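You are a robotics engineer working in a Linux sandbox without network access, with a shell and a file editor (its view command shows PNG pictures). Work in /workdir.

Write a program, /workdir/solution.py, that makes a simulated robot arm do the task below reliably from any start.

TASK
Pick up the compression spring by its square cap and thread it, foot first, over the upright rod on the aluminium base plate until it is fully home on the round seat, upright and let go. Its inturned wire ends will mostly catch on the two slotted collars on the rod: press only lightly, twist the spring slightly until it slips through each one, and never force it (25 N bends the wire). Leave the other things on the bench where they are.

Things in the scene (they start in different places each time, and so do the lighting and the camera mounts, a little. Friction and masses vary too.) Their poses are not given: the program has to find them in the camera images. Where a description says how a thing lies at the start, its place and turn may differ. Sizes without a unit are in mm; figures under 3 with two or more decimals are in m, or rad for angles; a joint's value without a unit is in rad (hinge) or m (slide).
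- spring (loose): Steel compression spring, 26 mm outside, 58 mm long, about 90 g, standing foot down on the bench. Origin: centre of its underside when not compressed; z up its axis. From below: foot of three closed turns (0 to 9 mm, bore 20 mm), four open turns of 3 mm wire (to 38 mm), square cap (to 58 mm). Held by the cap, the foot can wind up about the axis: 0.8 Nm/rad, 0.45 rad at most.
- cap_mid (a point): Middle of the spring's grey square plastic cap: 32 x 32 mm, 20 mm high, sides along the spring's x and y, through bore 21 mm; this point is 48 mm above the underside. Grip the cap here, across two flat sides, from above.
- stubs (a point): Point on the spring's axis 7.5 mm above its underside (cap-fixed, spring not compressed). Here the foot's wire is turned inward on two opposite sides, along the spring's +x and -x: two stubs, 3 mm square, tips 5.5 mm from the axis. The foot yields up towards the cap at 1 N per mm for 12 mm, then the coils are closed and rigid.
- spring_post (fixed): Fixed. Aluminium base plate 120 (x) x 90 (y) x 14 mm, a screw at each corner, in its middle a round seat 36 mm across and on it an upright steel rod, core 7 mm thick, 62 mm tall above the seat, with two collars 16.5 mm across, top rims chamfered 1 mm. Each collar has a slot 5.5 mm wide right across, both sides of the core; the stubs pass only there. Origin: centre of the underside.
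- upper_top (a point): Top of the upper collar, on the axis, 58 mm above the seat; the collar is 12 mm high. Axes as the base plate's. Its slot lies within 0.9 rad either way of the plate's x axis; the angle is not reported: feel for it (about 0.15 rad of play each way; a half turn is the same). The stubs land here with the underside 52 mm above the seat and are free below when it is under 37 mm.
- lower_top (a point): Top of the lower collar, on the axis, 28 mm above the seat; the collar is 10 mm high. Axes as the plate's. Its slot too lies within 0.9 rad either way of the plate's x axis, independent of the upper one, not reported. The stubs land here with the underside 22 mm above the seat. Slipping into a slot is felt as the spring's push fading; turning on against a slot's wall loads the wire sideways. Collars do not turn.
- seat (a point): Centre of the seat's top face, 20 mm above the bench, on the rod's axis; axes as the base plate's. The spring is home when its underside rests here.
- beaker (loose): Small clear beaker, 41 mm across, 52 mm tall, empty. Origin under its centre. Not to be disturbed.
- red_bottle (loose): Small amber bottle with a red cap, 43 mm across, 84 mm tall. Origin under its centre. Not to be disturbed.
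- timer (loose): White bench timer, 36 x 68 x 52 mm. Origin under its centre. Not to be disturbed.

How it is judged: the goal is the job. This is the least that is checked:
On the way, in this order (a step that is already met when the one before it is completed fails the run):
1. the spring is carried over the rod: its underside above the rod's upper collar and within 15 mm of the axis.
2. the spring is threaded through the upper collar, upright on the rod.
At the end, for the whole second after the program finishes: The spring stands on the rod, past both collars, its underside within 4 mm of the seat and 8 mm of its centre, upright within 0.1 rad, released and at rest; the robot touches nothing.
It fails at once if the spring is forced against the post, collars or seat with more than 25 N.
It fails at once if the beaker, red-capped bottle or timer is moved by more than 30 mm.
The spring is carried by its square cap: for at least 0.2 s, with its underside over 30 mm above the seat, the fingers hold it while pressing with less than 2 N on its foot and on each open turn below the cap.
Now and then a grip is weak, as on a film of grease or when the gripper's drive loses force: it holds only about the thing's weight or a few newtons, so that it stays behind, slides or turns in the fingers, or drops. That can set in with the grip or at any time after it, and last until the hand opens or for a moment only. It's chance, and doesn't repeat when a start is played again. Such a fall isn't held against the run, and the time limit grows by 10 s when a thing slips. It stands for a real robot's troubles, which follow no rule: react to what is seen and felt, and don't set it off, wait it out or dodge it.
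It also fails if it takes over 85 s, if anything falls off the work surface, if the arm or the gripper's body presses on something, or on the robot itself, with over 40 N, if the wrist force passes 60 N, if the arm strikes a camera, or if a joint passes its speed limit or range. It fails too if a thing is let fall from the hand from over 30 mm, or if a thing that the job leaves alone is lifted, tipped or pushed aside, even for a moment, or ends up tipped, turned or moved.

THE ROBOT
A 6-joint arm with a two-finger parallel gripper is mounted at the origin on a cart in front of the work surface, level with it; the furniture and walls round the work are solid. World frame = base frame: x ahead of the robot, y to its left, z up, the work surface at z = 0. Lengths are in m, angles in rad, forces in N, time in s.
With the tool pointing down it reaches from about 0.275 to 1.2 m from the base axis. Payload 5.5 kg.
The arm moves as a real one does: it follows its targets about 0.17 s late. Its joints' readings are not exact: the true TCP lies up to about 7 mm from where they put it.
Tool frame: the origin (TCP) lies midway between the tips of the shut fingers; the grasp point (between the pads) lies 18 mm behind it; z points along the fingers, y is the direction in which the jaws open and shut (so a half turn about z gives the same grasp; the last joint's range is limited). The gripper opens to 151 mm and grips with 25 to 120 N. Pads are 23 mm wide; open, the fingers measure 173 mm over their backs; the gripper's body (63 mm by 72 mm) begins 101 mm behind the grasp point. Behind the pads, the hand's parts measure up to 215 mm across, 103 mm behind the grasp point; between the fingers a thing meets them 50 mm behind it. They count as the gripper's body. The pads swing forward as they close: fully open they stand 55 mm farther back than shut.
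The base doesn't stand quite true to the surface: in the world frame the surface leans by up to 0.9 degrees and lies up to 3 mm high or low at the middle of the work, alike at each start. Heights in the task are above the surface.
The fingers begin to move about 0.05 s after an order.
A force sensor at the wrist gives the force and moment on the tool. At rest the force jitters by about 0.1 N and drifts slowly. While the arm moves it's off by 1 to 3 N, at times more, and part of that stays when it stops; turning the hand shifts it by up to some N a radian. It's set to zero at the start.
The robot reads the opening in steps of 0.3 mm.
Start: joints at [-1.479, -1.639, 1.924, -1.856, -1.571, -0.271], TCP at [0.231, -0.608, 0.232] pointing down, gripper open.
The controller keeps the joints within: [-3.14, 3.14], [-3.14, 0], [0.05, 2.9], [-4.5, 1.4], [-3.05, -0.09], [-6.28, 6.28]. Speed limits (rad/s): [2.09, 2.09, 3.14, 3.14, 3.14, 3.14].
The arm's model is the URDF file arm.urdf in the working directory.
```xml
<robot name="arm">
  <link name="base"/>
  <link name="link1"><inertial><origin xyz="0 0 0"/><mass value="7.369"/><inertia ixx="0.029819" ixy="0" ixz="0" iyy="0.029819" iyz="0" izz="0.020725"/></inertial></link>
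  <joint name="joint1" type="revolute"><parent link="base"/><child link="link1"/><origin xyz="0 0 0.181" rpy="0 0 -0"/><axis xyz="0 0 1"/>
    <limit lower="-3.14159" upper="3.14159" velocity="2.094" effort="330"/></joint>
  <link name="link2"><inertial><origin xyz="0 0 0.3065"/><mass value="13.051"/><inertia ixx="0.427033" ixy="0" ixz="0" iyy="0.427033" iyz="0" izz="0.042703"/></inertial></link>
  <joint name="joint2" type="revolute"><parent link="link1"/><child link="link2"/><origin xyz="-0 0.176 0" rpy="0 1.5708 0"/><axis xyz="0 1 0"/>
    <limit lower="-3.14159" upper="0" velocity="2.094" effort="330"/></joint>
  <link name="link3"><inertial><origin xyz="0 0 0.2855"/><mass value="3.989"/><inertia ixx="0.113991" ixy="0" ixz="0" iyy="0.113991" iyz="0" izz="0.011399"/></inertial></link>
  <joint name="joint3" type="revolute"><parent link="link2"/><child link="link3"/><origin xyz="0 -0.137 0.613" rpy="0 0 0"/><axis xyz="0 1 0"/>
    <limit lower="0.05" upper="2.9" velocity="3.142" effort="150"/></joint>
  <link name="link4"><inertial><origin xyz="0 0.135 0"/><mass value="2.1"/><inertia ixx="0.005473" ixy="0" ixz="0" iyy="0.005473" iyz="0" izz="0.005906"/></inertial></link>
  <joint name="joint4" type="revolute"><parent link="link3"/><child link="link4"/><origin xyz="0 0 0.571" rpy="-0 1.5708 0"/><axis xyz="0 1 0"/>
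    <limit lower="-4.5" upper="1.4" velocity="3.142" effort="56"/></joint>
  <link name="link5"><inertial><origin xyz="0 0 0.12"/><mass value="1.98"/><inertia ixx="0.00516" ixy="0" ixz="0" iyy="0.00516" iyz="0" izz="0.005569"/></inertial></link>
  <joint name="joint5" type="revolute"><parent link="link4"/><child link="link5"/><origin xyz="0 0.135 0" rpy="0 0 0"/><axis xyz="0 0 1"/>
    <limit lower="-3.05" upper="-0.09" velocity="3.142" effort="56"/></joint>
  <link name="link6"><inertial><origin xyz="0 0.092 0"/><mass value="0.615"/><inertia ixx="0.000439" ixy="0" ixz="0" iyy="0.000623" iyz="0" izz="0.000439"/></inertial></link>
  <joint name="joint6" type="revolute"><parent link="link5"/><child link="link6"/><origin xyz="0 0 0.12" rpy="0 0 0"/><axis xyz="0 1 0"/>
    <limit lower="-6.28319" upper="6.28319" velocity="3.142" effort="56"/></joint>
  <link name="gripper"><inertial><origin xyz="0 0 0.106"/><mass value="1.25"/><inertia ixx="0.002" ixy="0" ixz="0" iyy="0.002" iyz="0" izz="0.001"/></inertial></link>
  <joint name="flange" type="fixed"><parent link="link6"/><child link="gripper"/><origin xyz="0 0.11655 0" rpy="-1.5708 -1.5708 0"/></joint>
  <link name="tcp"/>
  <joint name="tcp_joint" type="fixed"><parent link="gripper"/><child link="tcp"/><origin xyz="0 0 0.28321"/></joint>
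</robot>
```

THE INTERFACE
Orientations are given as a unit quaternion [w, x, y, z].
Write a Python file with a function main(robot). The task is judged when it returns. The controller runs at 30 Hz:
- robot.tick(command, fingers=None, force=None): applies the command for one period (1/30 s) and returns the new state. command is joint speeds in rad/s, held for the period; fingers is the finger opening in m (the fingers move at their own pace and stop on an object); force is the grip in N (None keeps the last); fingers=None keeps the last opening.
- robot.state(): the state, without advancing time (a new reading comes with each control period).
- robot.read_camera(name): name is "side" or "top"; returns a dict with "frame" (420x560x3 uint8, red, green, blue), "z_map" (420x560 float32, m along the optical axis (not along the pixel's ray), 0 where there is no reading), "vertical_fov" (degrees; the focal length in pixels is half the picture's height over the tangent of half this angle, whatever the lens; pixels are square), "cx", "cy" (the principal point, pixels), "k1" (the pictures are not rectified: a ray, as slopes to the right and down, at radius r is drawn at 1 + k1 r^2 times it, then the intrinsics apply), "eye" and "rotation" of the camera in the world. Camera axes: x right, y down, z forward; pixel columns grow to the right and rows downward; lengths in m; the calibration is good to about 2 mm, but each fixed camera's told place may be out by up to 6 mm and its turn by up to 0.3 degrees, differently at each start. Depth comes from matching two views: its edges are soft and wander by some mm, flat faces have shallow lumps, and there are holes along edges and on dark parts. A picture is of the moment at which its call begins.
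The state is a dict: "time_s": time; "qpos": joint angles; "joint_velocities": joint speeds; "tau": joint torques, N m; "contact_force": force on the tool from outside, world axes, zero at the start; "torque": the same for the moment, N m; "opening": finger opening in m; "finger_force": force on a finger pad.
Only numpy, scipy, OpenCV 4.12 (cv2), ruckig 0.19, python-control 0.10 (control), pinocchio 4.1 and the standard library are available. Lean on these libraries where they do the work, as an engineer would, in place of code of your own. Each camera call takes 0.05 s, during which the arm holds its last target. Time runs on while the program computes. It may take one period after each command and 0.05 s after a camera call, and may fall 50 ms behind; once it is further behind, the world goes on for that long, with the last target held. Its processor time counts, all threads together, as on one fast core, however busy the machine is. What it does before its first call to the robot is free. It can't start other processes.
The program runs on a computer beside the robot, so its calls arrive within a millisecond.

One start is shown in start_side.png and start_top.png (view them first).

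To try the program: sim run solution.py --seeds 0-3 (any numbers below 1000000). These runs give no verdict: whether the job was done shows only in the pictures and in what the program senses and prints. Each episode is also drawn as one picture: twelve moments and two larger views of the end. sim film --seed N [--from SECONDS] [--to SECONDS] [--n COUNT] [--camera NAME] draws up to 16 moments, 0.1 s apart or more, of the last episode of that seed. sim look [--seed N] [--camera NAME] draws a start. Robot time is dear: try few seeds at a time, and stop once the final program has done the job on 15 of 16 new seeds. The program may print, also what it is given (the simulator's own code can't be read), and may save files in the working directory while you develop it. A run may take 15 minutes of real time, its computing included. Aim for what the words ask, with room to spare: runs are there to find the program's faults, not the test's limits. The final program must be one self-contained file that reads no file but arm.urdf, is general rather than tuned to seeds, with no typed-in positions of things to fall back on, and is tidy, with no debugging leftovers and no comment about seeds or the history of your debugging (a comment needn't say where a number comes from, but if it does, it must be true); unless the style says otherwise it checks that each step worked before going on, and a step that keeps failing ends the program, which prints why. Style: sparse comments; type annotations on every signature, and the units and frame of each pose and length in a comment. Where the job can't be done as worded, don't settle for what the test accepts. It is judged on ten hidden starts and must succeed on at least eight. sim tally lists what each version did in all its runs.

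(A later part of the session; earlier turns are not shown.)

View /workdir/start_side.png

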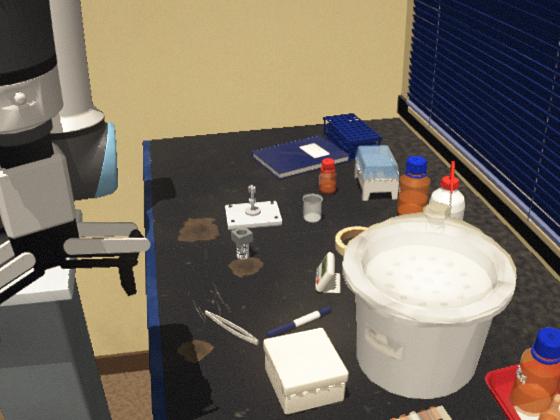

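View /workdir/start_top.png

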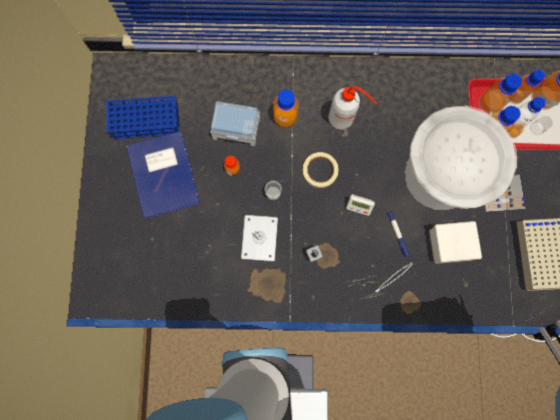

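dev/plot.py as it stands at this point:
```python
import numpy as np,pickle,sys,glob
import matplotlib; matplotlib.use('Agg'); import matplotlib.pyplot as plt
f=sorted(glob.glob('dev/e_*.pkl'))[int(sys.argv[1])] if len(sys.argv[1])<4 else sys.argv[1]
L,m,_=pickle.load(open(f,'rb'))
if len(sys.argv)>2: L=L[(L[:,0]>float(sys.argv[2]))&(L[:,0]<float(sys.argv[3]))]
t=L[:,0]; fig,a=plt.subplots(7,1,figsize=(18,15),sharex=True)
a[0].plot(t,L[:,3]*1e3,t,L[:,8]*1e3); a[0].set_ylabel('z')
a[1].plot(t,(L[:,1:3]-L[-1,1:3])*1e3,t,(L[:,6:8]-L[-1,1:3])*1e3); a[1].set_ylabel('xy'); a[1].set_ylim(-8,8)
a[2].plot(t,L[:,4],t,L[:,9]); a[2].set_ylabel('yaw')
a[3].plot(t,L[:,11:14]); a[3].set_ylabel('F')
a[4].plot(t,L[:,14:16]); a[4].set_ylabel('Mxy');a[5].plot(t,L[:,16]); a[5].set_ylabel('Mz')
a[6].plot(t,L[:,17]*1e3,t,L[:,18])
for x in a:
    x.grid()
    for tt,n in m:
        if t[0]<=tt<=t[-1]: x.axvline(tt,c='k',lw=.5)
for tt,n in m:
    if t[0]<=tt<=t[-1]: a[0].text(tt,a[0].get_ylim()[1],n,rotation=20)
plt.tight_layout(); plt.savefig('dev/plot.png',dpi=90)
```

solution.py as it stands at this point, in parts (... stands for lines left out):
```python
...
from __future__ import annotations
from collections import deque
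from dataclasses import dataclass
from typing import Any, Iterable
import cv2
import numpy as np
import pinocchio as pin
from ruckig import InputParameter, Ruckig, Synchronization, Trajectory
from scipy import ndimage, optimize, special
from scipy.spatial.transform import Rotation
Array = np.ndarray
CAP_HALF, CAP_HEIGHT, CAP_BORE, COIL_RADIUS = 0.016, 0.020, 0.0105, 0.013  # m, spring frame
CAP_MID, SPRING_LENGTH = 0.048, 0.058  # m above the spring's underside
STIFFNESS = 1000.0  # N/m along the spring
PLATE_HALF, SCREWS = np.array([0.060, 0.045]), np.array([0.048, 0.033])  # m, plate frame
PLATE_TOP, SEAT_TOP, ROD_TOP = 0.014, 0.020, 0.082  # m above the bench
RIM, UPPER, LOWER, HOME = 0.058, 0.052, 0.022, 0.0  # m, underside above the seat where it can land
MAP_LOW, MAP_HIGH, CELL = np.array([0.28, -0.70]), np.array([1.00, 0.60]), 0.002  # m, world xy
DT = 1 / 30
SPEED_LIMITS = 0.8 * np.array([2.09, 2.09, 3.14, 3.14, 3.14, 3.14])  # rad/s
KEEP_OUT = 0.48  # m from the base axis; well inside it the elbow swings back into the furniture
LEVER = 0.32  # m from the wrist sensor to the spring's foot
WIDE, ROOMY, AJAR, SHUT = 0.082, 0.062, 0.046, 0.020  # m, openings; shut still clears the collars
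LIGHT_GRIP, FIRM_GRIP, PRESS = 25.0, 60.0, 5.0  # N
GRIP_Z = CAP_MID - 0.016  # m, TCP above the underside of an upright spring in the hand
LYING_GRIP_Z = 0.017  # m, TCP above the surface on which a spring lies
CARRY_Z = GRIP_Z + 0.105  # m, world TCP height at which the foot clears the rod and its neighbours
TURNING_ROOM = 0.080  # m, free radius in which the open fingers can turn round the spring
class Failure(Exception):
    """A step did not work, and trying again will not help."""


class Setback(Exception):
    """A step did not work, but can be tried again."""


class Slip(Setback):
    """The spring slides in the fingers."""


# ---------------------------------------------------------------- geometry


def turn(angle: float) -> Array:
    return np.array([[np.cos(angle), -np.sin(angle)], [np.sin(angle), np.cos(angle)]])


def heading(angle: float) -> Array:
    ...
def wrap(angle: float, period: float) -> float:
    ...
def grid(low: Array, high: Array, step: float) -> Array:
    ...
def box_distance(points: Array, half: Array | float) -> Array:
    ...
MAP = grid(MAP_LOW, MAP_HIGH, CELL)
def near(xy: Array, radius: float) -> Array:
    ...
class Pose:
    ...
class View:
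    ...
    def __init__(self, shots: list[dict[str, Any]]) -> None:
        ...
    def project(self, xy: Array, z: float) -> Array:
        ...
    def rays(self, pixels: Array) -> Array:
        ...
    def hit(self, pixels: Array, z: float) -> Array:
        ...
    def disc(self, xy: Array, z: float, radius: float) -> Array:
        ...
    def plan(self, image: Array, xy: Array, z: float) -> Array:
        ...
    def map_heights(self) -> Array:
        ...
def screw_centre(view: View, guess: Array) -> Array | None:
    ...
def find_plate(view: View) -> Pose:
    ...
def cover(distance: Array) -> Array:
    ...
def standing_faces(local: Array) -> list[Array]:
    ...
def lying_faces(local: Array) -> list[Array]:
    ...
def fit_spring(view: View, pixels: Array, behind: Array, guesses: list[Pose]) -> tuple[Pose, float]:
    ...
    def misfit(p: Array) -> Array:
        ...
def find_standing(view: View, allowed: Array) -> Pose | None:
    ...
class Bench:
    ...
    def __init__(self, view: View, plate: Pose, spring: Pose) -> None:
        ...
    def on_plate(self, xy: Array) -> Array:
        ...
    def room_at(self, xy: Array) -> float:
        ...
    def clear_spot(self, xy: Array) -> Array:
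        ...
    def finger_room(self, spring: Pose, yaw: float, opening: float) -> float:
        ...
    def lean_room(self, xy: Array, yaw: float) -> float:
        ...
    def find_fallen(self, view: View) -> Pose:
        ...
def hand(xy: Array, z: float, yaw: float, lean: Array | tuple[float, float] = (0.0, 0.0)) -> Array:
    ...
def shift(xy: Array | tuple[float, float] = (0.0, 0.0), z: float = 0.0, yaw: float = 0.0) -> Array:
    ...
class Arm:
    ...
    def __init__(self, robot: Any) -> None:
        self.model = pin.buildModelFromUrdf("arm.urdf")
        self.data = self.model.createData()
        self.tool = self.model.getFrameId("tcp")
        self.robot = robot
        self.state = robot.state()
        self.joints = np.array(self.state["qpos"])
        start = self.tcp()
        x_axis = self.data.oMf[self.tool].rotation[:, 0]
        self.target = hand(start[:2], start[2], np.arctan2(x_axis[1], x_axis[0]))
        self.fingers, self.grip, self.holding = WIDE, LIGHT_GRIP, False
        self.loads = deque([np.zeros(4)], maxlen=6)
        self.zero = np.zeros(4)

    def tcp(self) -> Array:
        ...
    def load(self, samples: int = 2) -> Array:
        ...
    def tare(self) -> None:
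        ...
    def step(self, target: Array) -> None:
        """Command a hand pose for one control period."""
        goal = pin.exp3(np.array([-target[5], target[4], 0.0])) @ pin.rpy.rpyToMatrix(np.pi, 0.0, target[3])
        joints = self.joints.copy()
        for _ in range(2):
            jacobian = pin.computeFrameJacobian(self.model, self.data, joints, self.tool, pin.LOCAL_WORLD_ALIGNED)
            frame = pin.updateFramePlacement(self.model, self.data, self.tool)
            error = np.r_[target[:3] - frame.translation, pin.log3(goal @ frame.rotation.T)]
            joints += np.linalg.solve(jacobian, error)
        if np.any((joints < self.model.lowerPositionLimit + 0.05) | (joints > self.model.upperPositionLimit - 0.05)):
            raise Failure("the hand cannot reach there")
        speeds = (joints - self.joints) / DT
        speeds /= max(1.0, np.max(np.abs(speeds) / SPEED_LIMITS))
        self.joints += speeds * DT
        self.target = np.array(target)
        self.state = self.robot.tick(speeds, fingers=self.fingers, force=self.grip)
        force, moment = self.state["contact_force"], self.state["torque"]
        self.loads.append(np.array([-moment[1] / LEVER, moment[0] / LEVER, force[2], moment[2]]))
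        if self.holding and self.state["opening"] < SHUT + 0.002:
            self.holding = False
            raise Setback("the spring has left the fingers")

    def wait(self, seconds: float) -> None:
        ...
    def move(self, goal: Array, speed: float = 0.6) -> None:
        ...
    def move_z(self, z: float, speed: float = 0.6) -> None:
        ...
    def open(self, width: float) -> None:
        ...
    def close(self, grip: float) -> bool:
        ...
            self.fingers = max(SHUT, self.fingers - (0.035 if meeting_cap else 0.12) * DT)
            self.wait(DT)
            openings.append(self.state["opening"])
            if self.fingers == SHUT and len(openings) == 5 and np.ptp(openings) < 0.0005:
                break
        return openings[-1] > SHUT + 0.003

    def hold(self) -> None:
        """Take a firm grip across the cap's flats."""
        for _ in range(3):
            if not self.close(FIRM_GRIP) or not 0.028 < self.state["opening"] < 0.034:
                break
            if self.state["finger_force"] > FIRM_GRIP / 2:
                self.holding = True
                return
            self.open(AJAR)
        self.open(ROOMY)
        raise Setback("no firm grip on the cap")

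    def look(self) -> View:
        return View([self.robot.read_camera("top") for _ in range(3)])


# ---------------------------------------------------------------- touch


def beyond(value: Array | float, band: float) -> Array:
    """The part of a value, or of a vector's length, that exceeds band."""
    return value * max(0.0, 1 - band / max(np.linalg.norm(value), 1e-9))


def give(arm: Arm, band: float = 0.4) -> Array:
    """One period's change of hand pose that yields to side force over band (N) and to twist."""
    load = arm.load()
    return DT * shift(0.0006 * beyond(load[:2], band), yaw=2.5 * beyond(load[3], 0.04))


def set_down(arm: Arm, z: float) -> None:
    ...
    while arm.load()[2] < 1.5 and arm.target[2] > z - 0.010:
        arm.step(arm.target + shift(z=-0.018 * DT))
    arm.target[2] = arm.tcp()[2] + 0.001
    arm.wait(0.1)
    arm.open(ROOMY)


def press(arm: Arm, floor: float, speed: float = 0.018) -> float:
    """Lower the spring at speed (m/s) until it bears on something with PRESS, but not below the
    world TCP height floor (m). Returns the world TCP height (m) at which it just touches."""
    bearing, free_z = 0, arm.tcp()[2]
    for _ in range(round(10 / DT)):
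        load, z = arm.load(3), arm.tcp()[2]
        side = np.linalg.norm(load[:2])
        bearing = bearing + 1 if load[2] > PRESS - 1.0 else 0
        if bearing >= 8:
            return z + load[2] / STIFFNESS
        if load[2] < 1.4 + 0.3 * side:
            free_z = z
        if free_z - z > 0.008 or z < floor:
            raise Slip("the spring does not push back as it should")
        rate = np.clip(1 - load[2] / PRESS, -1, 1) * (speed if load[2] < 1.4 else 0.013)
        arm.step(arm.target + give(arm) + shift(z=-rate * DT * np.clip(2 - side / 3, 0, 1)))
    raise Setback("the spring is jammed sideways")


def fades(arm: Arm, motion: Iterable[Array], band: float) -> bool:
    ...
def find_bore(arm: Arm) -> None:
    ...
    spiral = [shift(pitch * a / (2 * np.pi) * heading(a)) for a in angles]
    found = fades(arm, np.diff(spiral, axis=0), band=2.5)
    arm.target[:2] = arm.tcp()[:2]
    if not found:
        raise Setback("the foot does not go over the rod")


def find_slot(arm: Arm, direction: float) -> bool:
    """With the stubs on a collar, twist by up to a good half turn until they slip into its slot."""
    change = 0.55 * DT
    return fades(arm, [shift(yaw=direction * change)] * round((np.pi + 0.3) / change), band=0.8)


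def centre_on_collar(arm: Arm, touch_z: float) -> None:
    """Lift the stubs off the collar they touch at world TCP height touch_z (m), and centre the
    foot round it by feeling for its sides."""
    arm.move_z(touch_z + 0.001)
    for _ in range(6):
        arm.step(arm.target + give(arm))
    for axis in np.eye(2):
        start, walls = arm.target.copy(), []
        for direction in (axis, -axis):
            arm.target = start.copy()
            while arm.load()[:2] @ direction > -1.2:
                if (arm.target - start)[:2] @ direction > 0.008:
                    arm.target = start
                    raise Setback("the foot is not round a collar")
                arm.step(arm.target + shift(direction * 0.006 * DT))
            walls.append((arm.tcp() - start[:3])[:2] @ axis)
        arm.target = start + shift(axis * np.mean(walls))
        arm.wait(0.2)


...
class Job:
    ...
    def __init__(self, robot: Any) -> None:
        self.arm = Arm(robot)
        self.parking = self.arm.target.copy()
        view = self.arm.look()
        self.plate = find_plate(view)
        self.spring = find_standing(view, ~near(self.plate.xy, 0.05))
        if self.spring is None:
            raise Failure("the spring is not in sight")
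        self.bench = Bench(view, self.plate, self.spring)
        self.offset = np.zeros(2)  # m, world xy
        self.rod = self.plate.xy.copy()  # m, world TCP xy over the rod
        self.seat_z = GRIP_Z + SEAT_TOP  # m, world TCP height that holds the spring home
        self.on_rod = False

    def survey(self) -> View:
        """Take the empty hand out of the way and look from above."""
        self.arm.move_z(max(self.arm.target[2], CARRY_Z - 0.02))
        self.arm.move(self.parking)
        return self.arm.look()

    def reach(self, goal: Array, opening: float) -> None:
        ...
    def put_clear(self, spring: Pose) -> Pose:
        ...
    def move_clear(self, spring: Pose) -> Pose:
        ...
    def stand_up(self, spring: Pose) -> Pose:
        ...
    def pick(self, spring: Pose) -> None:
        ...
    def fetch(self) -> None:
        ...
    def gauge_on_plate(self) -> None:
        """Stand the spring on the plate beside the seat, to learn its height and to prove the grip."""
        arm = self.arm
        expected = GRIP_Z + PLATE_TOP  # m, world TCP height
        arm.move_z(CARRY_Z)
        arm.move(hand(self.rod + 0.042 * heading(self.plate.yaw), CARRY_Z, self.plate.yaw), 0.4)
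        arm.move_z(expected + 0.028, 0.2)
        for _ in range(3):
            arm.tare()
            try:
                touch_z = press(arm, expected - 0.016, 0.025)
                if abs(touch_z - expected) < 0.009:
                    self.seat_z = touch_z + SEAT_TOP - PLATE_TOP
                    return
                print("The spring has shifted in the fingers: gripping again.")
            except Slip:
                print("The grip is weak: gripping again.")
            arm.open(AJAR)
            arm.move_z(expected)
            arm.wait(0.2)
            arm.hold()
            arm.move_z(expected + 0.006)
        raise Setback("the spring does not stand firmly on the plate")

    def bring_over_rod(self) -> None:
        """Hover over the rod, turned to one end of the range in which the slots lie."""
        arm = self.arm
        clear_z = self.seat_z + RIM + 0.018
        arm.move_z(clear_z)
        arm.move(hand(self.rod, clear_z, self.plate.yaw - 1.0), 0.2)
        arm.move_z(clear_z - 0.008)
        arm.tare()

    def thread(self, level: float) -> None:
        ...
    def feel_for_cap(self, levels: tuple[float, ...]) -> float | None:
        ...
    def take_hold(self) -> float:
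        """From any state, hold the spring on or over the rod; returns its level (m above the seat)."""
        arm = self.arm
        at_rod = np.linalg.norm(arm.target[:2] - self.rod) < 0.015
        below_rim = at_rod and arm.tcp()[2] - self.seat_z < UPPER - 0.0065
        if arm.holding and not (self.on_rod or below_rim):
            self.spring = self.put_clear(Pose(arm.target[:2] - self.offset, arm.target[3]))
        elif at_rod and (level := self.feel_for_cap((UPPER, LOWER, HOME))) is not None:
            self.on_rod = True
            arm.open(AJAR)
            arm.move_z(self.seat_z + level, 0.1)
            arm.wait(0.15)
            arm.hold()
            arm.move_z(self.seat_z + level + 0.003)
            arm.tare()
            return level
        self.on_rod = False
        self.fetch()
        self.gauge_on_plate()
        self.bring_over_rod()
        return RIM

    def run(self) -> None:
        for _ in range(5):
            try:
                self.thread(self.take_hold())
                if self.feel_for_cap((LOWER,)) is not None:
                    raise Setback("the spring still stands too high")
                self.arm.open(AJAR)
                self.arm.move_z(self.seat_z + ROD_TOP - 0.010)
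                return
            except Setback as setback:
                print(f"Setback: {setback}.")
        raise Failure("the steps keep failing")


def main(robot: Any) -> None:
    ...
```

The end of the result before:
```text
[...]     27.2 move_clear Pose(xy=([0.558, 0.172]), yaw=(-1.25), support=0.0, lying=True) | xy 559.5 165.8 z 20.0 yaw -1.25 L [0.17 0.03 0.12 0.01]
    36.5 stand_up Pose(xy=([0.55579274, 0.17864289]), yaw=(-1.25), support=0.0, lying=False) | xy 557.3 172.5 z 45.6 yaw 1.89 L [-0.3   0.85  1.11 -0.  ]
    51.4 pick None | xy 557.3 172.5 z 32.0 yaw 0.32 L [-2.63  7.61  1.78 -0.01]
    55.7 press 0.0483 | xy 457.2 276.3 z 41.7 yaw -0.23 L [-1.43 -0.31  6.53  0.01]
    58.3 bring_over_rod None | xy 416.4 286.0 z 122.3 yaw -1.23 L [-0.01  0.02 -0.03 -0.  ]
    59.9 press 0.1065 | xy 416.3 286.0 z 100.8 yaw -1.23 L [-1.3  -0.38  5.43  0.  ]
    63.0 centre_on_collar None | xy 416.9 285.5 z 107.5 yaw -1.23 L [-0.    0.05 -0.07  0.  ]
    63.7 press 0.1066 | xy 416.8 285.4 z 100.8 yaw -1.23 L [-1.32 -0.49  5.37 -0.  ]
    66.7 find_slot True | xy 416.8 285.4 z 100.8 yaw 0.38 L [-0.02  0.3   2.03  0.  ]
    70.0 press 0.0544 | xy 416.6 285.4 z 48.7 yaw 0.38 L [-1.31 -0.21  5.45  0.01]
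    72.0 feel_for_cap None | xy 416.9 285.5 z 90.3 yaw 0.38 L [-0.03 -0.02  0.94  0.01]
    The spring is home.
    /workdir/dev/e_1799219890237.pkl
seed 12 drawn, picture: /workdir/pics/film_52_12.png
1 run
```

```bash
cd /workdir; sim film --seed 5 --from 27.3 --to 33.3 --n 16; sim film --seed 11 --from 19 --to 37 --n 16; python3 dev/plot.py dev/e_1799219904871.pkl 24 35; cp dev/plot.png dev/p1.png; python3 dev/plot.py dev/e_1799219873253.pkl 19 50; python3 -c "
import cv2,glob
for f in glob.glob('pics/part*'): print(f,cv2.imread(f).shape)"
```

View /workdir/dev/p1.png

View /workdir/dev/plot.png

```text
picture: /workdir/pics/part_1_5.png
picture: /workdir/pics/part_2_11.png
pics/part_2_11.png (900, 1200, 3)
pics/part_0_3.png (900, 1200, 3)
pics/part_1_5.png (900, 1200, 3)
```

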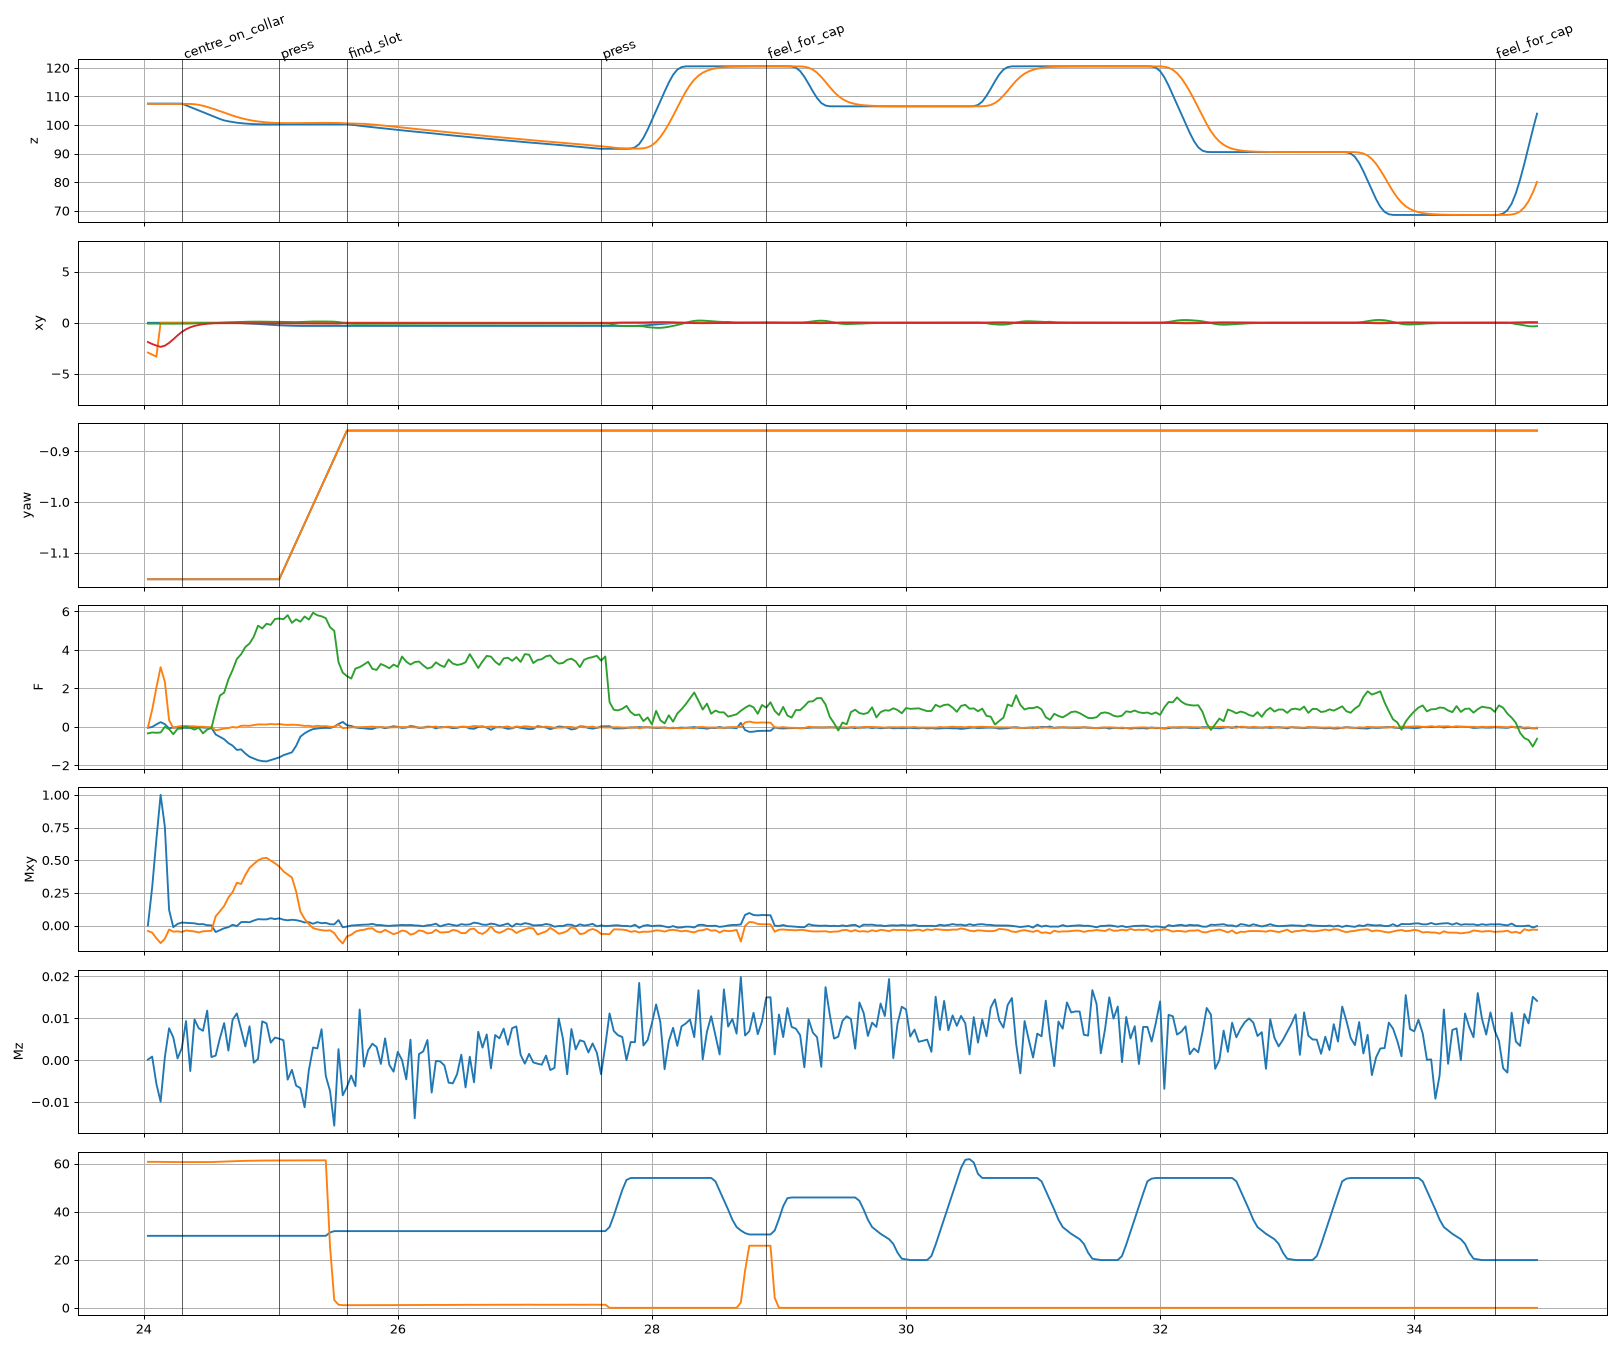

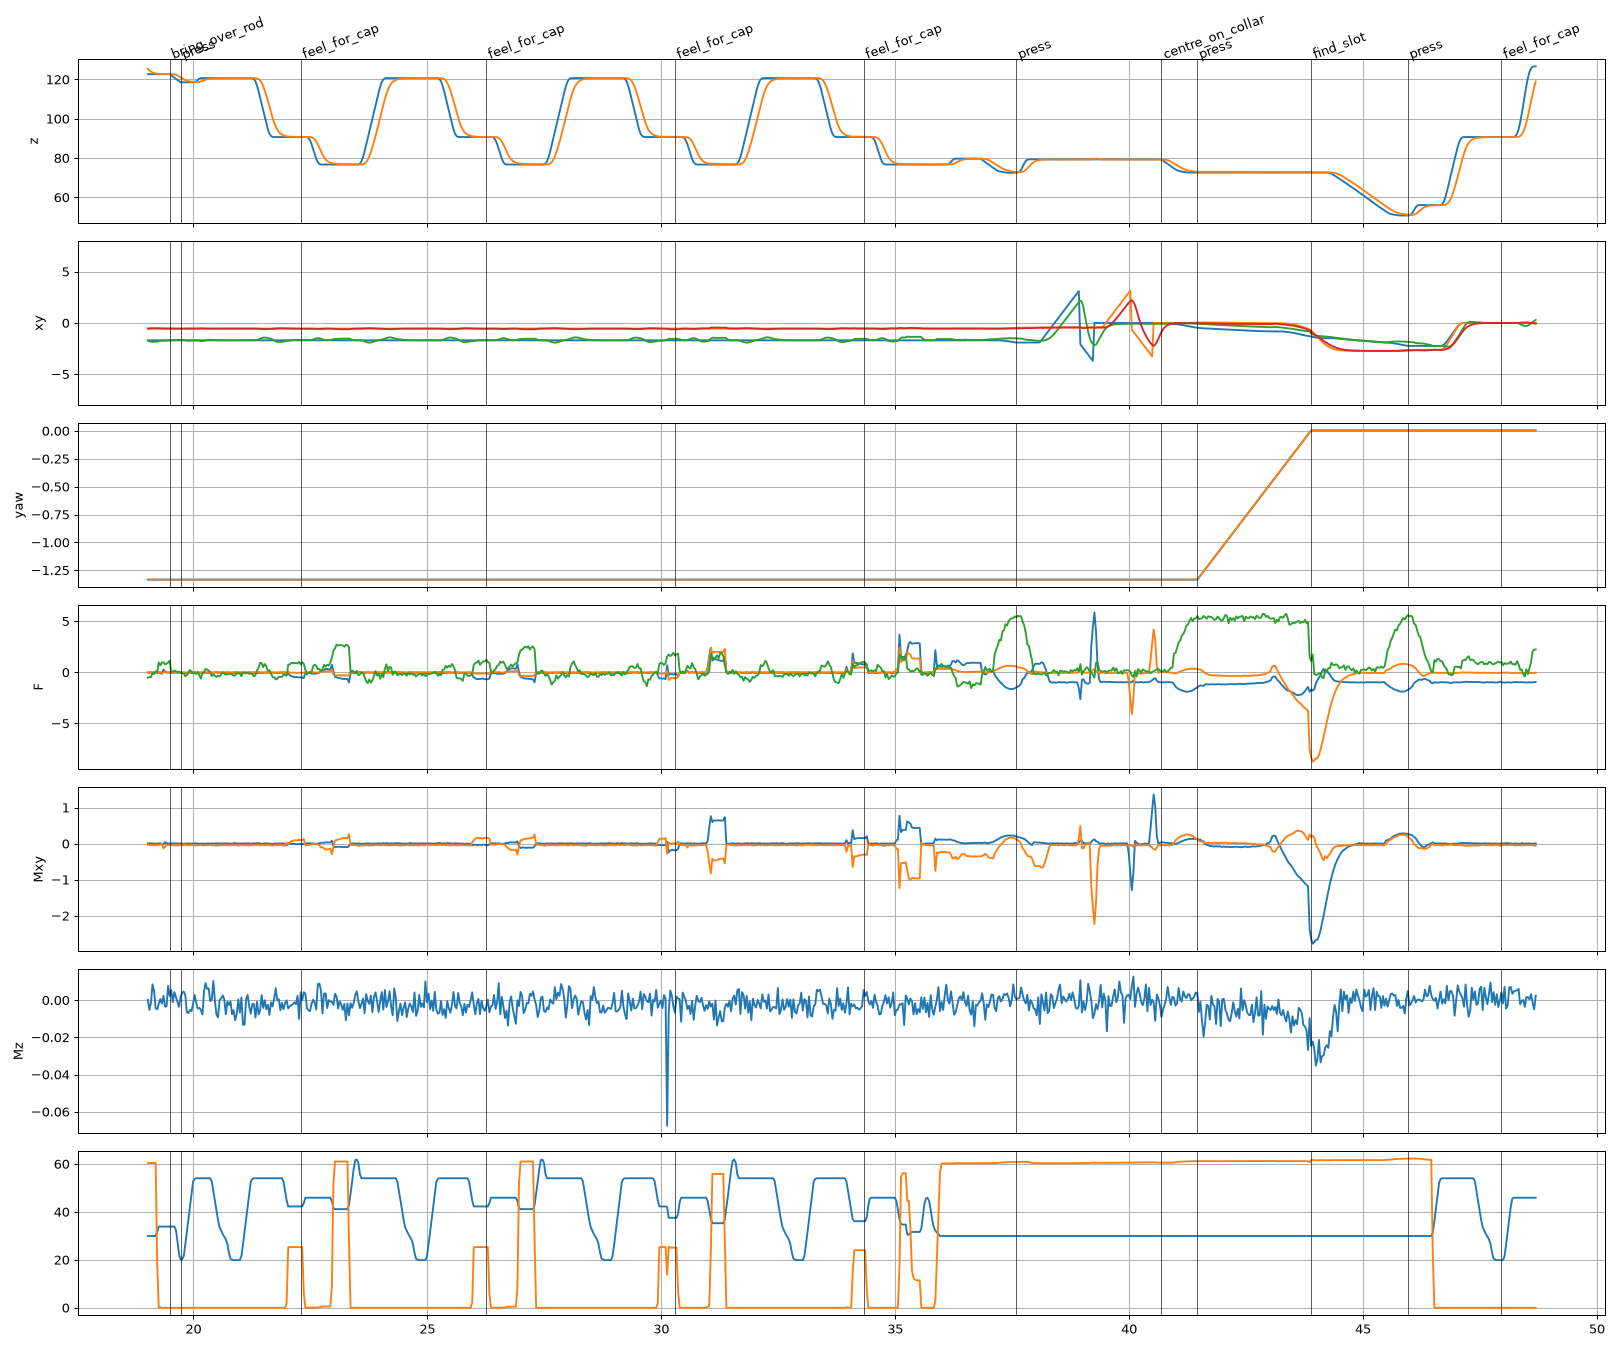

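```bash
cd /workdir; python3 - <<'E'
exec(open('dev/rep.py').read())
def between(a,b,new):
    global s
    i=s.index(a); j=s.index(b,i); s=s[:i]+new+s[j:]; open('solution.py','w').write(s)
rep('''class Slip(Setback):
    """The spring slides in the fingers."""


''','')
rep('''        self.loads = deque([np''','''        self.held_opening, self.disturbed = 0.0, False
        self.loads = deque([np''')
rep('''        if self.holding and self.state["opening"] < SHUT + 0.002:''','''        self.disturbed |= abs(self.state["opening"] - self.held_opening) > 0.0007
        if self.holding and self.state["opening"] < SHUT + 0.002:''')
between('    def hold(self)','    def look(self)','''    def hold(self) -> None:
        """Take a firm grip across the cap's flats, turning the hand if the pads meet its corners."""
        direction, last_skew = 1.0, np.inf
        for _ in range(5):
            self.close(FIRM_GRIP)
            opening = self.state["opening"]
            if opening < 2 * COIL_RADIUS + 0.001:
                break
            if opening < 2 * CAP_HALF and self.state["finger_force"] > FIRM_GRIP / 2:
                self.holding, self.held_opening, self.disturbed = True, opening, False
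                return
            self.open(max(AJAR, opening + 0.010))
            if opening >= 2 * CAP_HALF + 0.0005:
                skew = (opening - 0.030) / 0.026  # rad, roughly
                direction, last_skew = (direction if skew < last_skew else -direction), skew
                self.move(self.target + shift(yaw=direction * skew))
                self.wait(0.15)
        self.open(ROOMY)
        raise Setback("no firm grip on the cap")

''')
rep("shift(0.0006 * beyond","shift(0.0008 * beyond")
between('def press(arm','def find_slot','''def press(arm: Arm, floor: float, speed: float) -> tuple[float, float]:
    """Lower the spring at speed (m/s), not below the world TCP height floor (m), until it bears on
    something with PRESS or a weak grip lets it slide. Returns the world TCP height (m) at which it
    now just touches, and how far (m) it slid: zero for a firm grip."""
    noticed = 1.2  # N
    bearing, free_z = 0, arm.tcp()[2]
    for _ in range(round(10 / DT)):
        load, z = arm.load(4), arm.tcp()[2]
        side, touch_z = np.linalg.norm(load[:2]), z + load[2] / STIFFNESS
        bearing = bearing + 1 if load[2] > PRESS - 1.0 else 0
        if bearing >= 7:
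            return touch_z, 0.0
        if load[2] < noticed + 0.3 * side:
            free_z = touch_z
        if free_z - touch_z > 0.003:
            arm.target[2] = z
            return touch_z, free_z - touch_z
        if z < floor:
            raise Setback("the spring does not push back")
        rate = np.clip(1 - load[2] / PRESS, -1, 1) * (speed if load[2] < noticed else 0.012)
        arm.step(arm.target + give(arm) + shift(z=-rate * DT * np.clip(2 - side / 3, 0, 1)))
    raise Setback("the spring is jammed sideways")


def fades(arm: Arm, motion: Iterable[Array], band: float, limit: float) -> bool:
    """Follow changes of hand pose, yielding to side force over band (N). True as soon as the
    spring's push fades; False if it never does, or at a side force of limit (N) or a firm twist."""
    pushes = deque([arm.load(6)[2]], maxlen=15)
    for change in motion:
        arm.step(arm.target + change + give(arm, band))
        load = arm.load()
        pushes.append(arm.load(6)[2])
        if load[2] < max(0.45 * max(pushes), 0.7):
            return True
        if np.linalg.norm(load[:2]) > limit or abs(load[3]) > 0.13:
            return False
    return False


def find_bore(arm: Arm) -> bool:
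    """Slide the foot in a spiral on the upper collar's rim until it drops over. A side force well
    above friction comes from the chamfer or the core and points to the axis, so it is followed.

    True if that leads to a second wall: then the foot is round the collar already.
    """
    pitch, reach, stride = 0.0025, 0.008, 0.007 * DT  # m
    firm = 3.0  # N
    angles = np.sqrt(4 * np.pi / pitch * np.arange(0, np.pi * reach**2 / pitch, stride))
    spiral = [shift(pitch * a / (2 * np.pi) * heading(a)) for a in angles]
    enclosed = False
    if not fades(arm, np.diff(spiral, axis=0), firm, firm):
        side = arm.load()[:2]
        if np.linalg.norm(side) < firm:
            raise Setback("the foot does not go over the rod")
        way = side / np.linalg.norm(side)
        arm.target[:2] = arm.tcp()[:2]
        if not fades(arm, [shift(way * stride)] * round(0.007 / stride), firm, 2 * firm):
            enclosed = arm.load()[:2] @ way < -firm
    arm.target[:2] = arm.tcp()[:2]
    return enclosed


''')
rep("/ change), band=0.8)","/ change), band=0.8, limit=9.0)")
rep('''    foot round it by feeling for its sides."""''','''    foot round it by feeling for its sides. A weak grip feels none, and the hand stays put."""''')
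rep('''                if (arm.target - start)[:2] @ direction > 0.008:
                    arm.target = start
                    raise Setback("the foot is not round a collar")
''','''                if (arm.target - start)[:2] @ direction > 0.0065:
                    arm.target = start
                    return
''')
rep("        self.on_rod = False\n\n    def survey","\n    def survey")
between('''            try:
                touch_z = press(arm, expected''','            arm.open(AJAR)\n            arm.move_z(expected)','''            touch_z, slid = press(arm, expected - 0.018, 0.025)
            if not slid and not arm.disturbed and abs(touch_z - expected) < 0.007:
                self.seat_z = touch_z + SEAT_TOP - PLATE_TOP
                return
            print("The spring has slipped in the fingers: gripping again.")
''')
between('        clear_z = self.seat_z','    def run(self)','''        clear_z = self.seat_z + RIM + 0.026
        arm.move_z(clear_z)
        arm.move(hand(self.rod, clear_z, self.plate.yaw - 1.0), 0.2)
        arm.tare()

    def thread(self, level: float) -> None:
        """Work the held spring, its underside at most level (m) above the seat, down to the seat.

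        Let go on the upper collar it would topple, so a weak grip is renewed only on the lower one.
        """
        arm = self.arm
        seat_z, centred_at, sweeps = self.seat_z, None, 0
        for _ in range(14):
            touch_z, slid = press(arm, seat_z - 0.012, 0.020)
            height = touch_z + slid - seat_z
            level = min(level, min((RIM, UPPER, LOWER, HOME), key=lambda h: abs(h - height)))
            if level == RIM:
                level = UPPER if find_bore(arm) else RIM
                continue
            seat_z = touch_z - level
            if level == HOME:
                arm.move_z(touch_z - 0.0005)
                arm.wait(0.2)
                return
            if level == LOWER and (slid or abs(seat_z - self.seat_z) > 0.008):
                raise Setback("the spring has slipped in the fingers")
            if centred_at != level and not slid:
                centre_on_collar(arm, touch_z)
                centred_at, self.rod = level, arm.target[:2].copy()
            elif not find_slot(arm, np.copysign(1.0, self.plate.yaw - arm.target[3])):
                centred_at, sweeps = None, sweeps + 1
                if sweeps == 3:
                    break
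        raise Setback("the stubs do not pass the collars")

    def feel_for_cap(self, level: float) -> bool:
        """Let go, and pinch over the rod where only a spring at level (m, underside above the
        seat) or higher would be. True if it is there."""
        arm = self.arm
        raised = {UPPER: 0.004, LOWER: 0.014, HOME: 0.0}[level]  # m, to pass over a cap one level down
        arm.open(AJAR + 0.008)
        arm.move(hand(self.rod, self.seat_z + level + raised, arm.target[3]), 0.1)
        arm.wait(0.15)
        return arm.close(LIGHT_GRIP)

    def regrip_on_rod(self) -> float | None:
        """Find the spring on the rod by touch and hold it; returns its level (m above the seat)."""
        arm = self.arm
        level = next(filter(self.feel_for_cap, (UPPER, LOWER, HOME)), None)
        if level == LOWER:
            arm.open(AJAR + 0.008)
            arm.move_z(self.seat_z + level, 0.1)
            arm.wait(0.15)
        if level is not None:
            arm.hold()
        return level

    def take_hold(self) -> float:
        """From any state, hold the spring on or over the rod; returns its level (m above the seat)."""
        arm = self.arm
        at_rod = np.linalg.norm(arm.target[:2] - self.rod) < 0.015
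        threaded = at_rod and arm.tcp()[2] - self.seat_z < LOWER + 0.010
        if arm.holding and not threaded:
            self.spring = self.put_clear(Pose(arm.target[:2] - self.offset, arm.target[3]))
        elif at_rod and (level := self.regrip_on_rod()) is not None:
            return level
        self.fetch()
        self.gauge_on_plate()
        self.bring_over_rod()
        return RIM

''')
rep("if self.feel_for_cap((LOWER,)) is not None:","if self.feel_for_cap(LOWER):")
E
. dev/mk.sh
mk upper "GAP=.03198;DUR=99;DELAY=.3;_arm_at(None,'find_slot',1)"
mk ecc "GAP=0;DUR=0
_r=Job.reach; _c=[0]
def reach(self,g,o):
    _c[0]+=1
    _r(self,g+shift(.0035*heading(g[3])) if _c[0]==2 else g,o)
Job.reach=reach"
mk over "GAP=.034;DUR=.4;DELAY=1.9;_arm_at(Job,'bring_over_rod',1)"
mk cen "GAP=.03198;DUR=99;DELAY=.3;_arm_at(None,'centre_on_collar',1)"
(sim run dev/upper.py --seeds 5 > dev/o1 & sim run dev/ecc.py --seeds 2 > dev/o2 & sim run dev/over.py --seeds 11 >dev/o3 & sim run dev/cen.py --seeds 13 > dev/o4; wait); cat dev/o[1-4] | grep -v find_standing
```

```text
seed 5: ran (52.78 s, 0.31 s of it while the program computed)
  peaks (forces smoothed over 0.04 s; joint_speed as a share of its limit): {'wrist_N': 5.75, 'joint_speed': 0.69}
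  printed:
    12.5 pick None | xy 508.0 -89.9 z 32.0 yaw -0.41 L [-0.18  0.11  0.53  0.  ]
    17.0 press ((0.048377377684393257), 0.0) | xy 649.2 33.7 z 41.5 yaw -0.15 L [-1.66  0.39  6.81  0.01]
    19.3 bring_over_rod None | xy 607.9 40.0 z 138.4 yaw -1.15 L [-0.01 -0.    0.11 -0.  ]
    21.5 press ((0.10623221976245088), 0.0) | xy 607.7 40.0 z 100.4 yaw -1.15 L [-1.43  0.33  5.49 -0.  ]
    24.7 centre_on_collar None | xy 609.1 39.9 z 107.2 yaw -1.15 L [ 0.    0.07 -0.26  0.  ]
    25.4 press ((0.10625271739547323), 0.0) | xy 608.9 39.9 z 100.3 yaw -1.15 L [-1.54  0.08  5.5   0.01]
    25.7 INJECT
    25.9 find_slot True | xy 608.8 39.9 z 100.3 yaw -0.86 L [ 0.22 -0.06  2.22 -0.  ]
    27.1 press ((0.0974625146700412), (0.0030733308404802123)) | xy 608.8 39.9 z 94.8 yaw -0.86 L [ 0.01  0.01  2.68 -0.  ]
    29.5 find_slot True | xy 608.8 39.9 z 94.8 yaw 0.48 L [ 0.05 -0.09  0.78  0.03]
    31.7 press ((0.06359802496928413), (0.0030409024387148403)) | xy 608.7 40.1 z 60.7 yaw 0.48 L [-0.44  0.63  2.88  0.02]
    Setback: the spring has slipped in the fingers.
    33.4 feel_for_cap False | xy 609.1 39.9 z 110.4 yaw 0.48 L [-0.01 -0.1   0.57  0.02]
    34.6 feel_for_cap True | xy 609.1 39.9 z 90.4 yaw 0.48 L [-0.28  0.09  1.53  0.02]
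    36.8 press ((0.07336317576824629), (0.003052761166237164)) | xy 609.1 40.0 z 70.9 yaw 0.48 L [-0.31  0.34  2.45  0.02]
    Setback: the spring has slipped in the fingers.
    38.4 feel_for_cap False | xy 609.1 39.9 z 110.4 yaw 0.48 L [-0.05 -0.06  0.77  0.02]
    39.7 feel_for_cap True | xy 609.1 39.9 z 90.4 yaw 0.48 L [-0.24  0.08  1.37  0.02]
    41.6 press ((0.0776749814485445), 0.0) | xy 609.0 40.1 z 72.6 yaw 0.48 L [-0.55  0.73  4.55  0.02]
    44.3 centre_on_collar None | xy 609.8 40.2 z 78.7 yaw 0.48 L [-0.03 -0.02  0.29  0.02]
    45.0 press ((0.07751574644094572), 0.0) | xy 609.6 40.3 z 71.7 yaw 0.48 L [-0.97  0.91  5.39  0.02]
    47.2 find_slot True | xy 609.6 40.4 z 71.7 yaw -0.73 L [-0.28  0.13  1.72  0.  ]
    48.7 press ((0.05629670181123891), 0.0) | xy 609.8 39.9 z 50.6 yaw -0.73 L [-0.84  0.07  5.38  0.01]
    50.7 feel_for_cap False | xy 609.8 40.2 z 90.4 yaw -0.73 L [-0.04 -0.03  0.8   0.01]
    The spring is home.
    /workdir/dev/e_1799220126427.pkl
seed 5 drawn, picture: /workdir/pics/film_59_5.png
1 run
seed 2: ran (45.22 s, 0.28 s of it while the program computed)
  peaks (forces smoothed over 0.04 s; joint_speed as a share of its limit): {'wrist_N': 6.26, 'joint_speed': 0.65}
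  printed:
    12.7 pick None | xy 532.2 -45.3 z 32.0 yaw -0.12 L [-0.16  0.14  0.7  -0.  ]
    17.4 press ((0.04875194474054553), 0.0) | xy 516.8 179.1 z 41.8 yaw -0.29 L [-1.67 -0.01  6.72  0.01]
    19.6 bring_over_rod None | xy 476.7 190.9 z 138.8 yaw -1.29 L [-0.    0.01 -0.07 -0.01]
    21.7 press ((0.11193043376527044), 0.0) | xy 477.0 190.4 z 106.6 yaw -1.29 L [ 2.88 -3.93  4.6   0.  ]
    21.8 find_bore False | xy 477.6 190.1 z 106.6 yaw -1.29 L [ 3.43 -7.09  3.43  0.01]
    22.8 press ((0.10736229168784758), 0.0) | xy 478.0 188.9 z 102.0 yaw -1.29 L [-1.04  0.3   5.07  0.  ]
    25.8 centre_on_collar None | xy 479.2 187.5 z 108.4 yaw -1.29 L [-0.01  0.06  0.24  0.  ]
    26.5 press ((0.10720630830893894), 0.0) | xy 478.9 187.5 z 101.4 yaw -1.29 L [-1.35 -0.18  5.49  0.  ]
    30.1 find_slot True | xy 481.5 191.0 z 101.4 yaw 0.71 L [ 0.97  2.36  0.02 -0.01]
    32.1 press ((0.07696788578354097), 0.0) | xy 481.6 191.9 z 71.0 yaw 0.71 L [-1.63  0.22  5.78  0.01]
    35.1 centre_on_collar None | xy 480.8 193.2 z 78.0 yaw 0.71 L [ 0.01  0.08 -0.04 -0.  ]
    35.8 press ((0.07727617798754079), 0.0) | xy 480.6 193.2 z 71.2 yaw 0.71 L [-1.54 -0.15  5.58  0.  ]
    39.6 find_slot True | xy 480.7 188.4 z 71.2 yaw -1.40 L [-0.22 -1.34  1.63  0.01]
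    41.2 press ((0.055187190527326846), 0.0) | xy 480.4 187.9 z 49.3 yaw -1.40 L [-1.5  -0.14  5.65  0.01]
    43.2 feel_for_cap False | xy 480.8 193.2 z 90.8 yaw -1.40 L [-0.02  0.01  1.01  0.  ]
    The spring is home.
    /workdir/dev/e_1799220116650.pkl
seed 2 drawn, picture: /workdir/pics/film_58_2.png
1 run
seed 11: ran (43.53 s, 0.3 s of it while the program computed)
  peaks (forces smoothed over 0.04 s; joint_speed as a share of its limit): {'wrist_N': 33.16, 'joint_speed': 0.59}
  printed:
    12.3 pick None | xy 481.2 -124.0 z 32.0 yaw 0.28 L [-0.22  0.25  0.84 -0.01]
    16.9 press ((0.048432668336970526), 0.0) | xy 570.9 39.4 z 41.6 yaw -0.33 L [-1.75  0.47  6.78  0.  ]
    18.8 INJECT
    19.2 bring_over_rod None | xy 531.5 53.1 z 138.4 yaw -1.33 L [-0.01 -0.01  0.09 -0.  ]
    19.4 press EXC Setback('the spring has left the fingers') | xy 531.5 53.1 z 134.6 yaw -1.33 L [ 0.01  0.02  0.11 -0.  ]
    Setback: the spring has left the fingers.
    20.9 feel_for_cap False | xy 531.5 53.1 z 110.4 yaw -1.33 L [ 0.    0.02 -0.01 -0.01]
    22.3 feel_for_cap True | xy 531.5 53.1 z 90.4 yaw -1.33 L [-26.27  -0.46  24.77   0.06]
    Setback: the hand met something on its way.
    24.4 feel_for_cap False | xy 531.5 53.1 z 110.4 yaw -1.33 L [-0.01  0.03 -0.25 -0.01]
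    25.6 feel_for_cap True | xy 531.5 53.1 z 90.4 yaw -1.33 L [-0.63  0.07  1.02 -0.  ]
    Setback: no firm grip on the cap.
    31.2 feel_for_cap False | xy 531.5 53.1 z 110.4 yaw -0.95 L [-0.    0.01 -0.13 -0.01]
    32.4 feel_for_cap True | xy 531.5 53.1 z 90.4 yaw -0.95 L [-0.21  0.14  0.82 -0.  ]
    Setback: no firm grip on the cap.
    37.4 feel_for_cap False | xy 531.5 53.1 z 110.4 yaw -0.95 L [-0.    0.   -0.18 -0.  ]
    38.6 feel_for_cap True | xy 531.5 53.1 z 90.4 yaw -0.95 L [-0.28  0.16  0.85 -0.  ]
    Setback: no firm grip on the cap.
    Stopped: the steps keep failing.
    /workdir/dev/e_1799220128638.pkl
seed 11 drawn, picture: /workdir/pics/film_57_11.png
1 run
seed 13: ran (47.5 s, 0.3 s of it while the program computed)
  peaks (forces smoothed over 0.04 s; joint_speed as a share of its limit): {'wrist_N': 5.89, 'joint_speed': 0.66}
  printed:
    12.9 pick None | xy 538.9 0.9 z 32.0 yaw -0.03 L [-0.17  0.11  0.62  0.  ]
    17.5 press ((0.048455362886471356), 0.0) | xy 538.1 172.4 z 41.7 yaw -0.17 L [-1.82 -0.    6.7   0.  ]
    19.8 bring_over_rod None | xy 496.9 179.4 z 138.5 yaw -1.17 L [-0.03  0.01 -0.05  0.  ]
    22.1 press ((0.10674406340093748), 0.0) | xy 496.6 179.4 z 100.5 yaw -1.17 L [-1.57 -0.    5.94  0.01]
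    22.4 INJECT
    25.7 centre_on_collar None | xy 497.7 178.8 z 107.7 yaw -1.17 L [-0.07 -0.1   0.83  0.  ]
    26.4 press ((0.10561473438296622), (0.0031937293702343217)) | xy 497.6 178.7 z 103.1 yaw -1.17 L [-0.37 -0.22  2.43  0.01]
    29.4 find_slot True | xy 497.6 178.7 z 103.1 yaw 0.47 L [ 0.04 -0.1   0.39  0.02]
    31.5 press ((0.07117810867668645), (0.003147955364371846)) | xy 497.6 178.6 z 68.7 yaw 0.47 L [-0.26 -0.49  2.49  0.02]
    Setback: the spring has slipped in the fingers.
    33.1 feel_for_cap False | xy 497.7 178.8 z 110.5 yaw 0.47 L [ 0.   -0.    0.67  0.02]
    34.3 feel_for_cap True | xy 497.7 178.8 z 90.5 yaw 0.47 L [ 0.02 -0.01  1.35  0.02]
    38.0 press ((0.06421437936382418), (0.003061355840487487)) | xy 498.6 179.9 z 60.6 yaw 0.48 L [0.54 0.49 3.7  0.02]
    Setback: the spring has slipped in the fingers.
    39.7 feel_for_cap False | xy 497.7 178.8 z 110.5 yaw 0.48 L [ 0.01 -0.01  0.62  0.02]
    41.1 feel_for_cap False | xy 497.7 178.8 z 90.5 yaw 0.48 L [-0.03  0.    0.96  0.02]
    42.5 feel_for_cap True | xy 497.7 178.8 z 54.5 yaw 0.48 L [-0.33 -0.11  1.23  0.02]
    43.5 press ((0.055862477313477696), 0.0) | xy 497.5 178.8 z 50.7 yaw 0.48 L [-0.98  0.1   4.78  0.02]
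    45.5 feel_for_cap False | xy 497.7 178.8 z 90.5 yaw 0.48 L [-0.01  0.01  0.79  0.02]
    The spring is home.
    /workdir/dev/e_1799220119509.pkl
seed 13 drawn, picture: /workdir/pics/film_56_13.png
1 run
```

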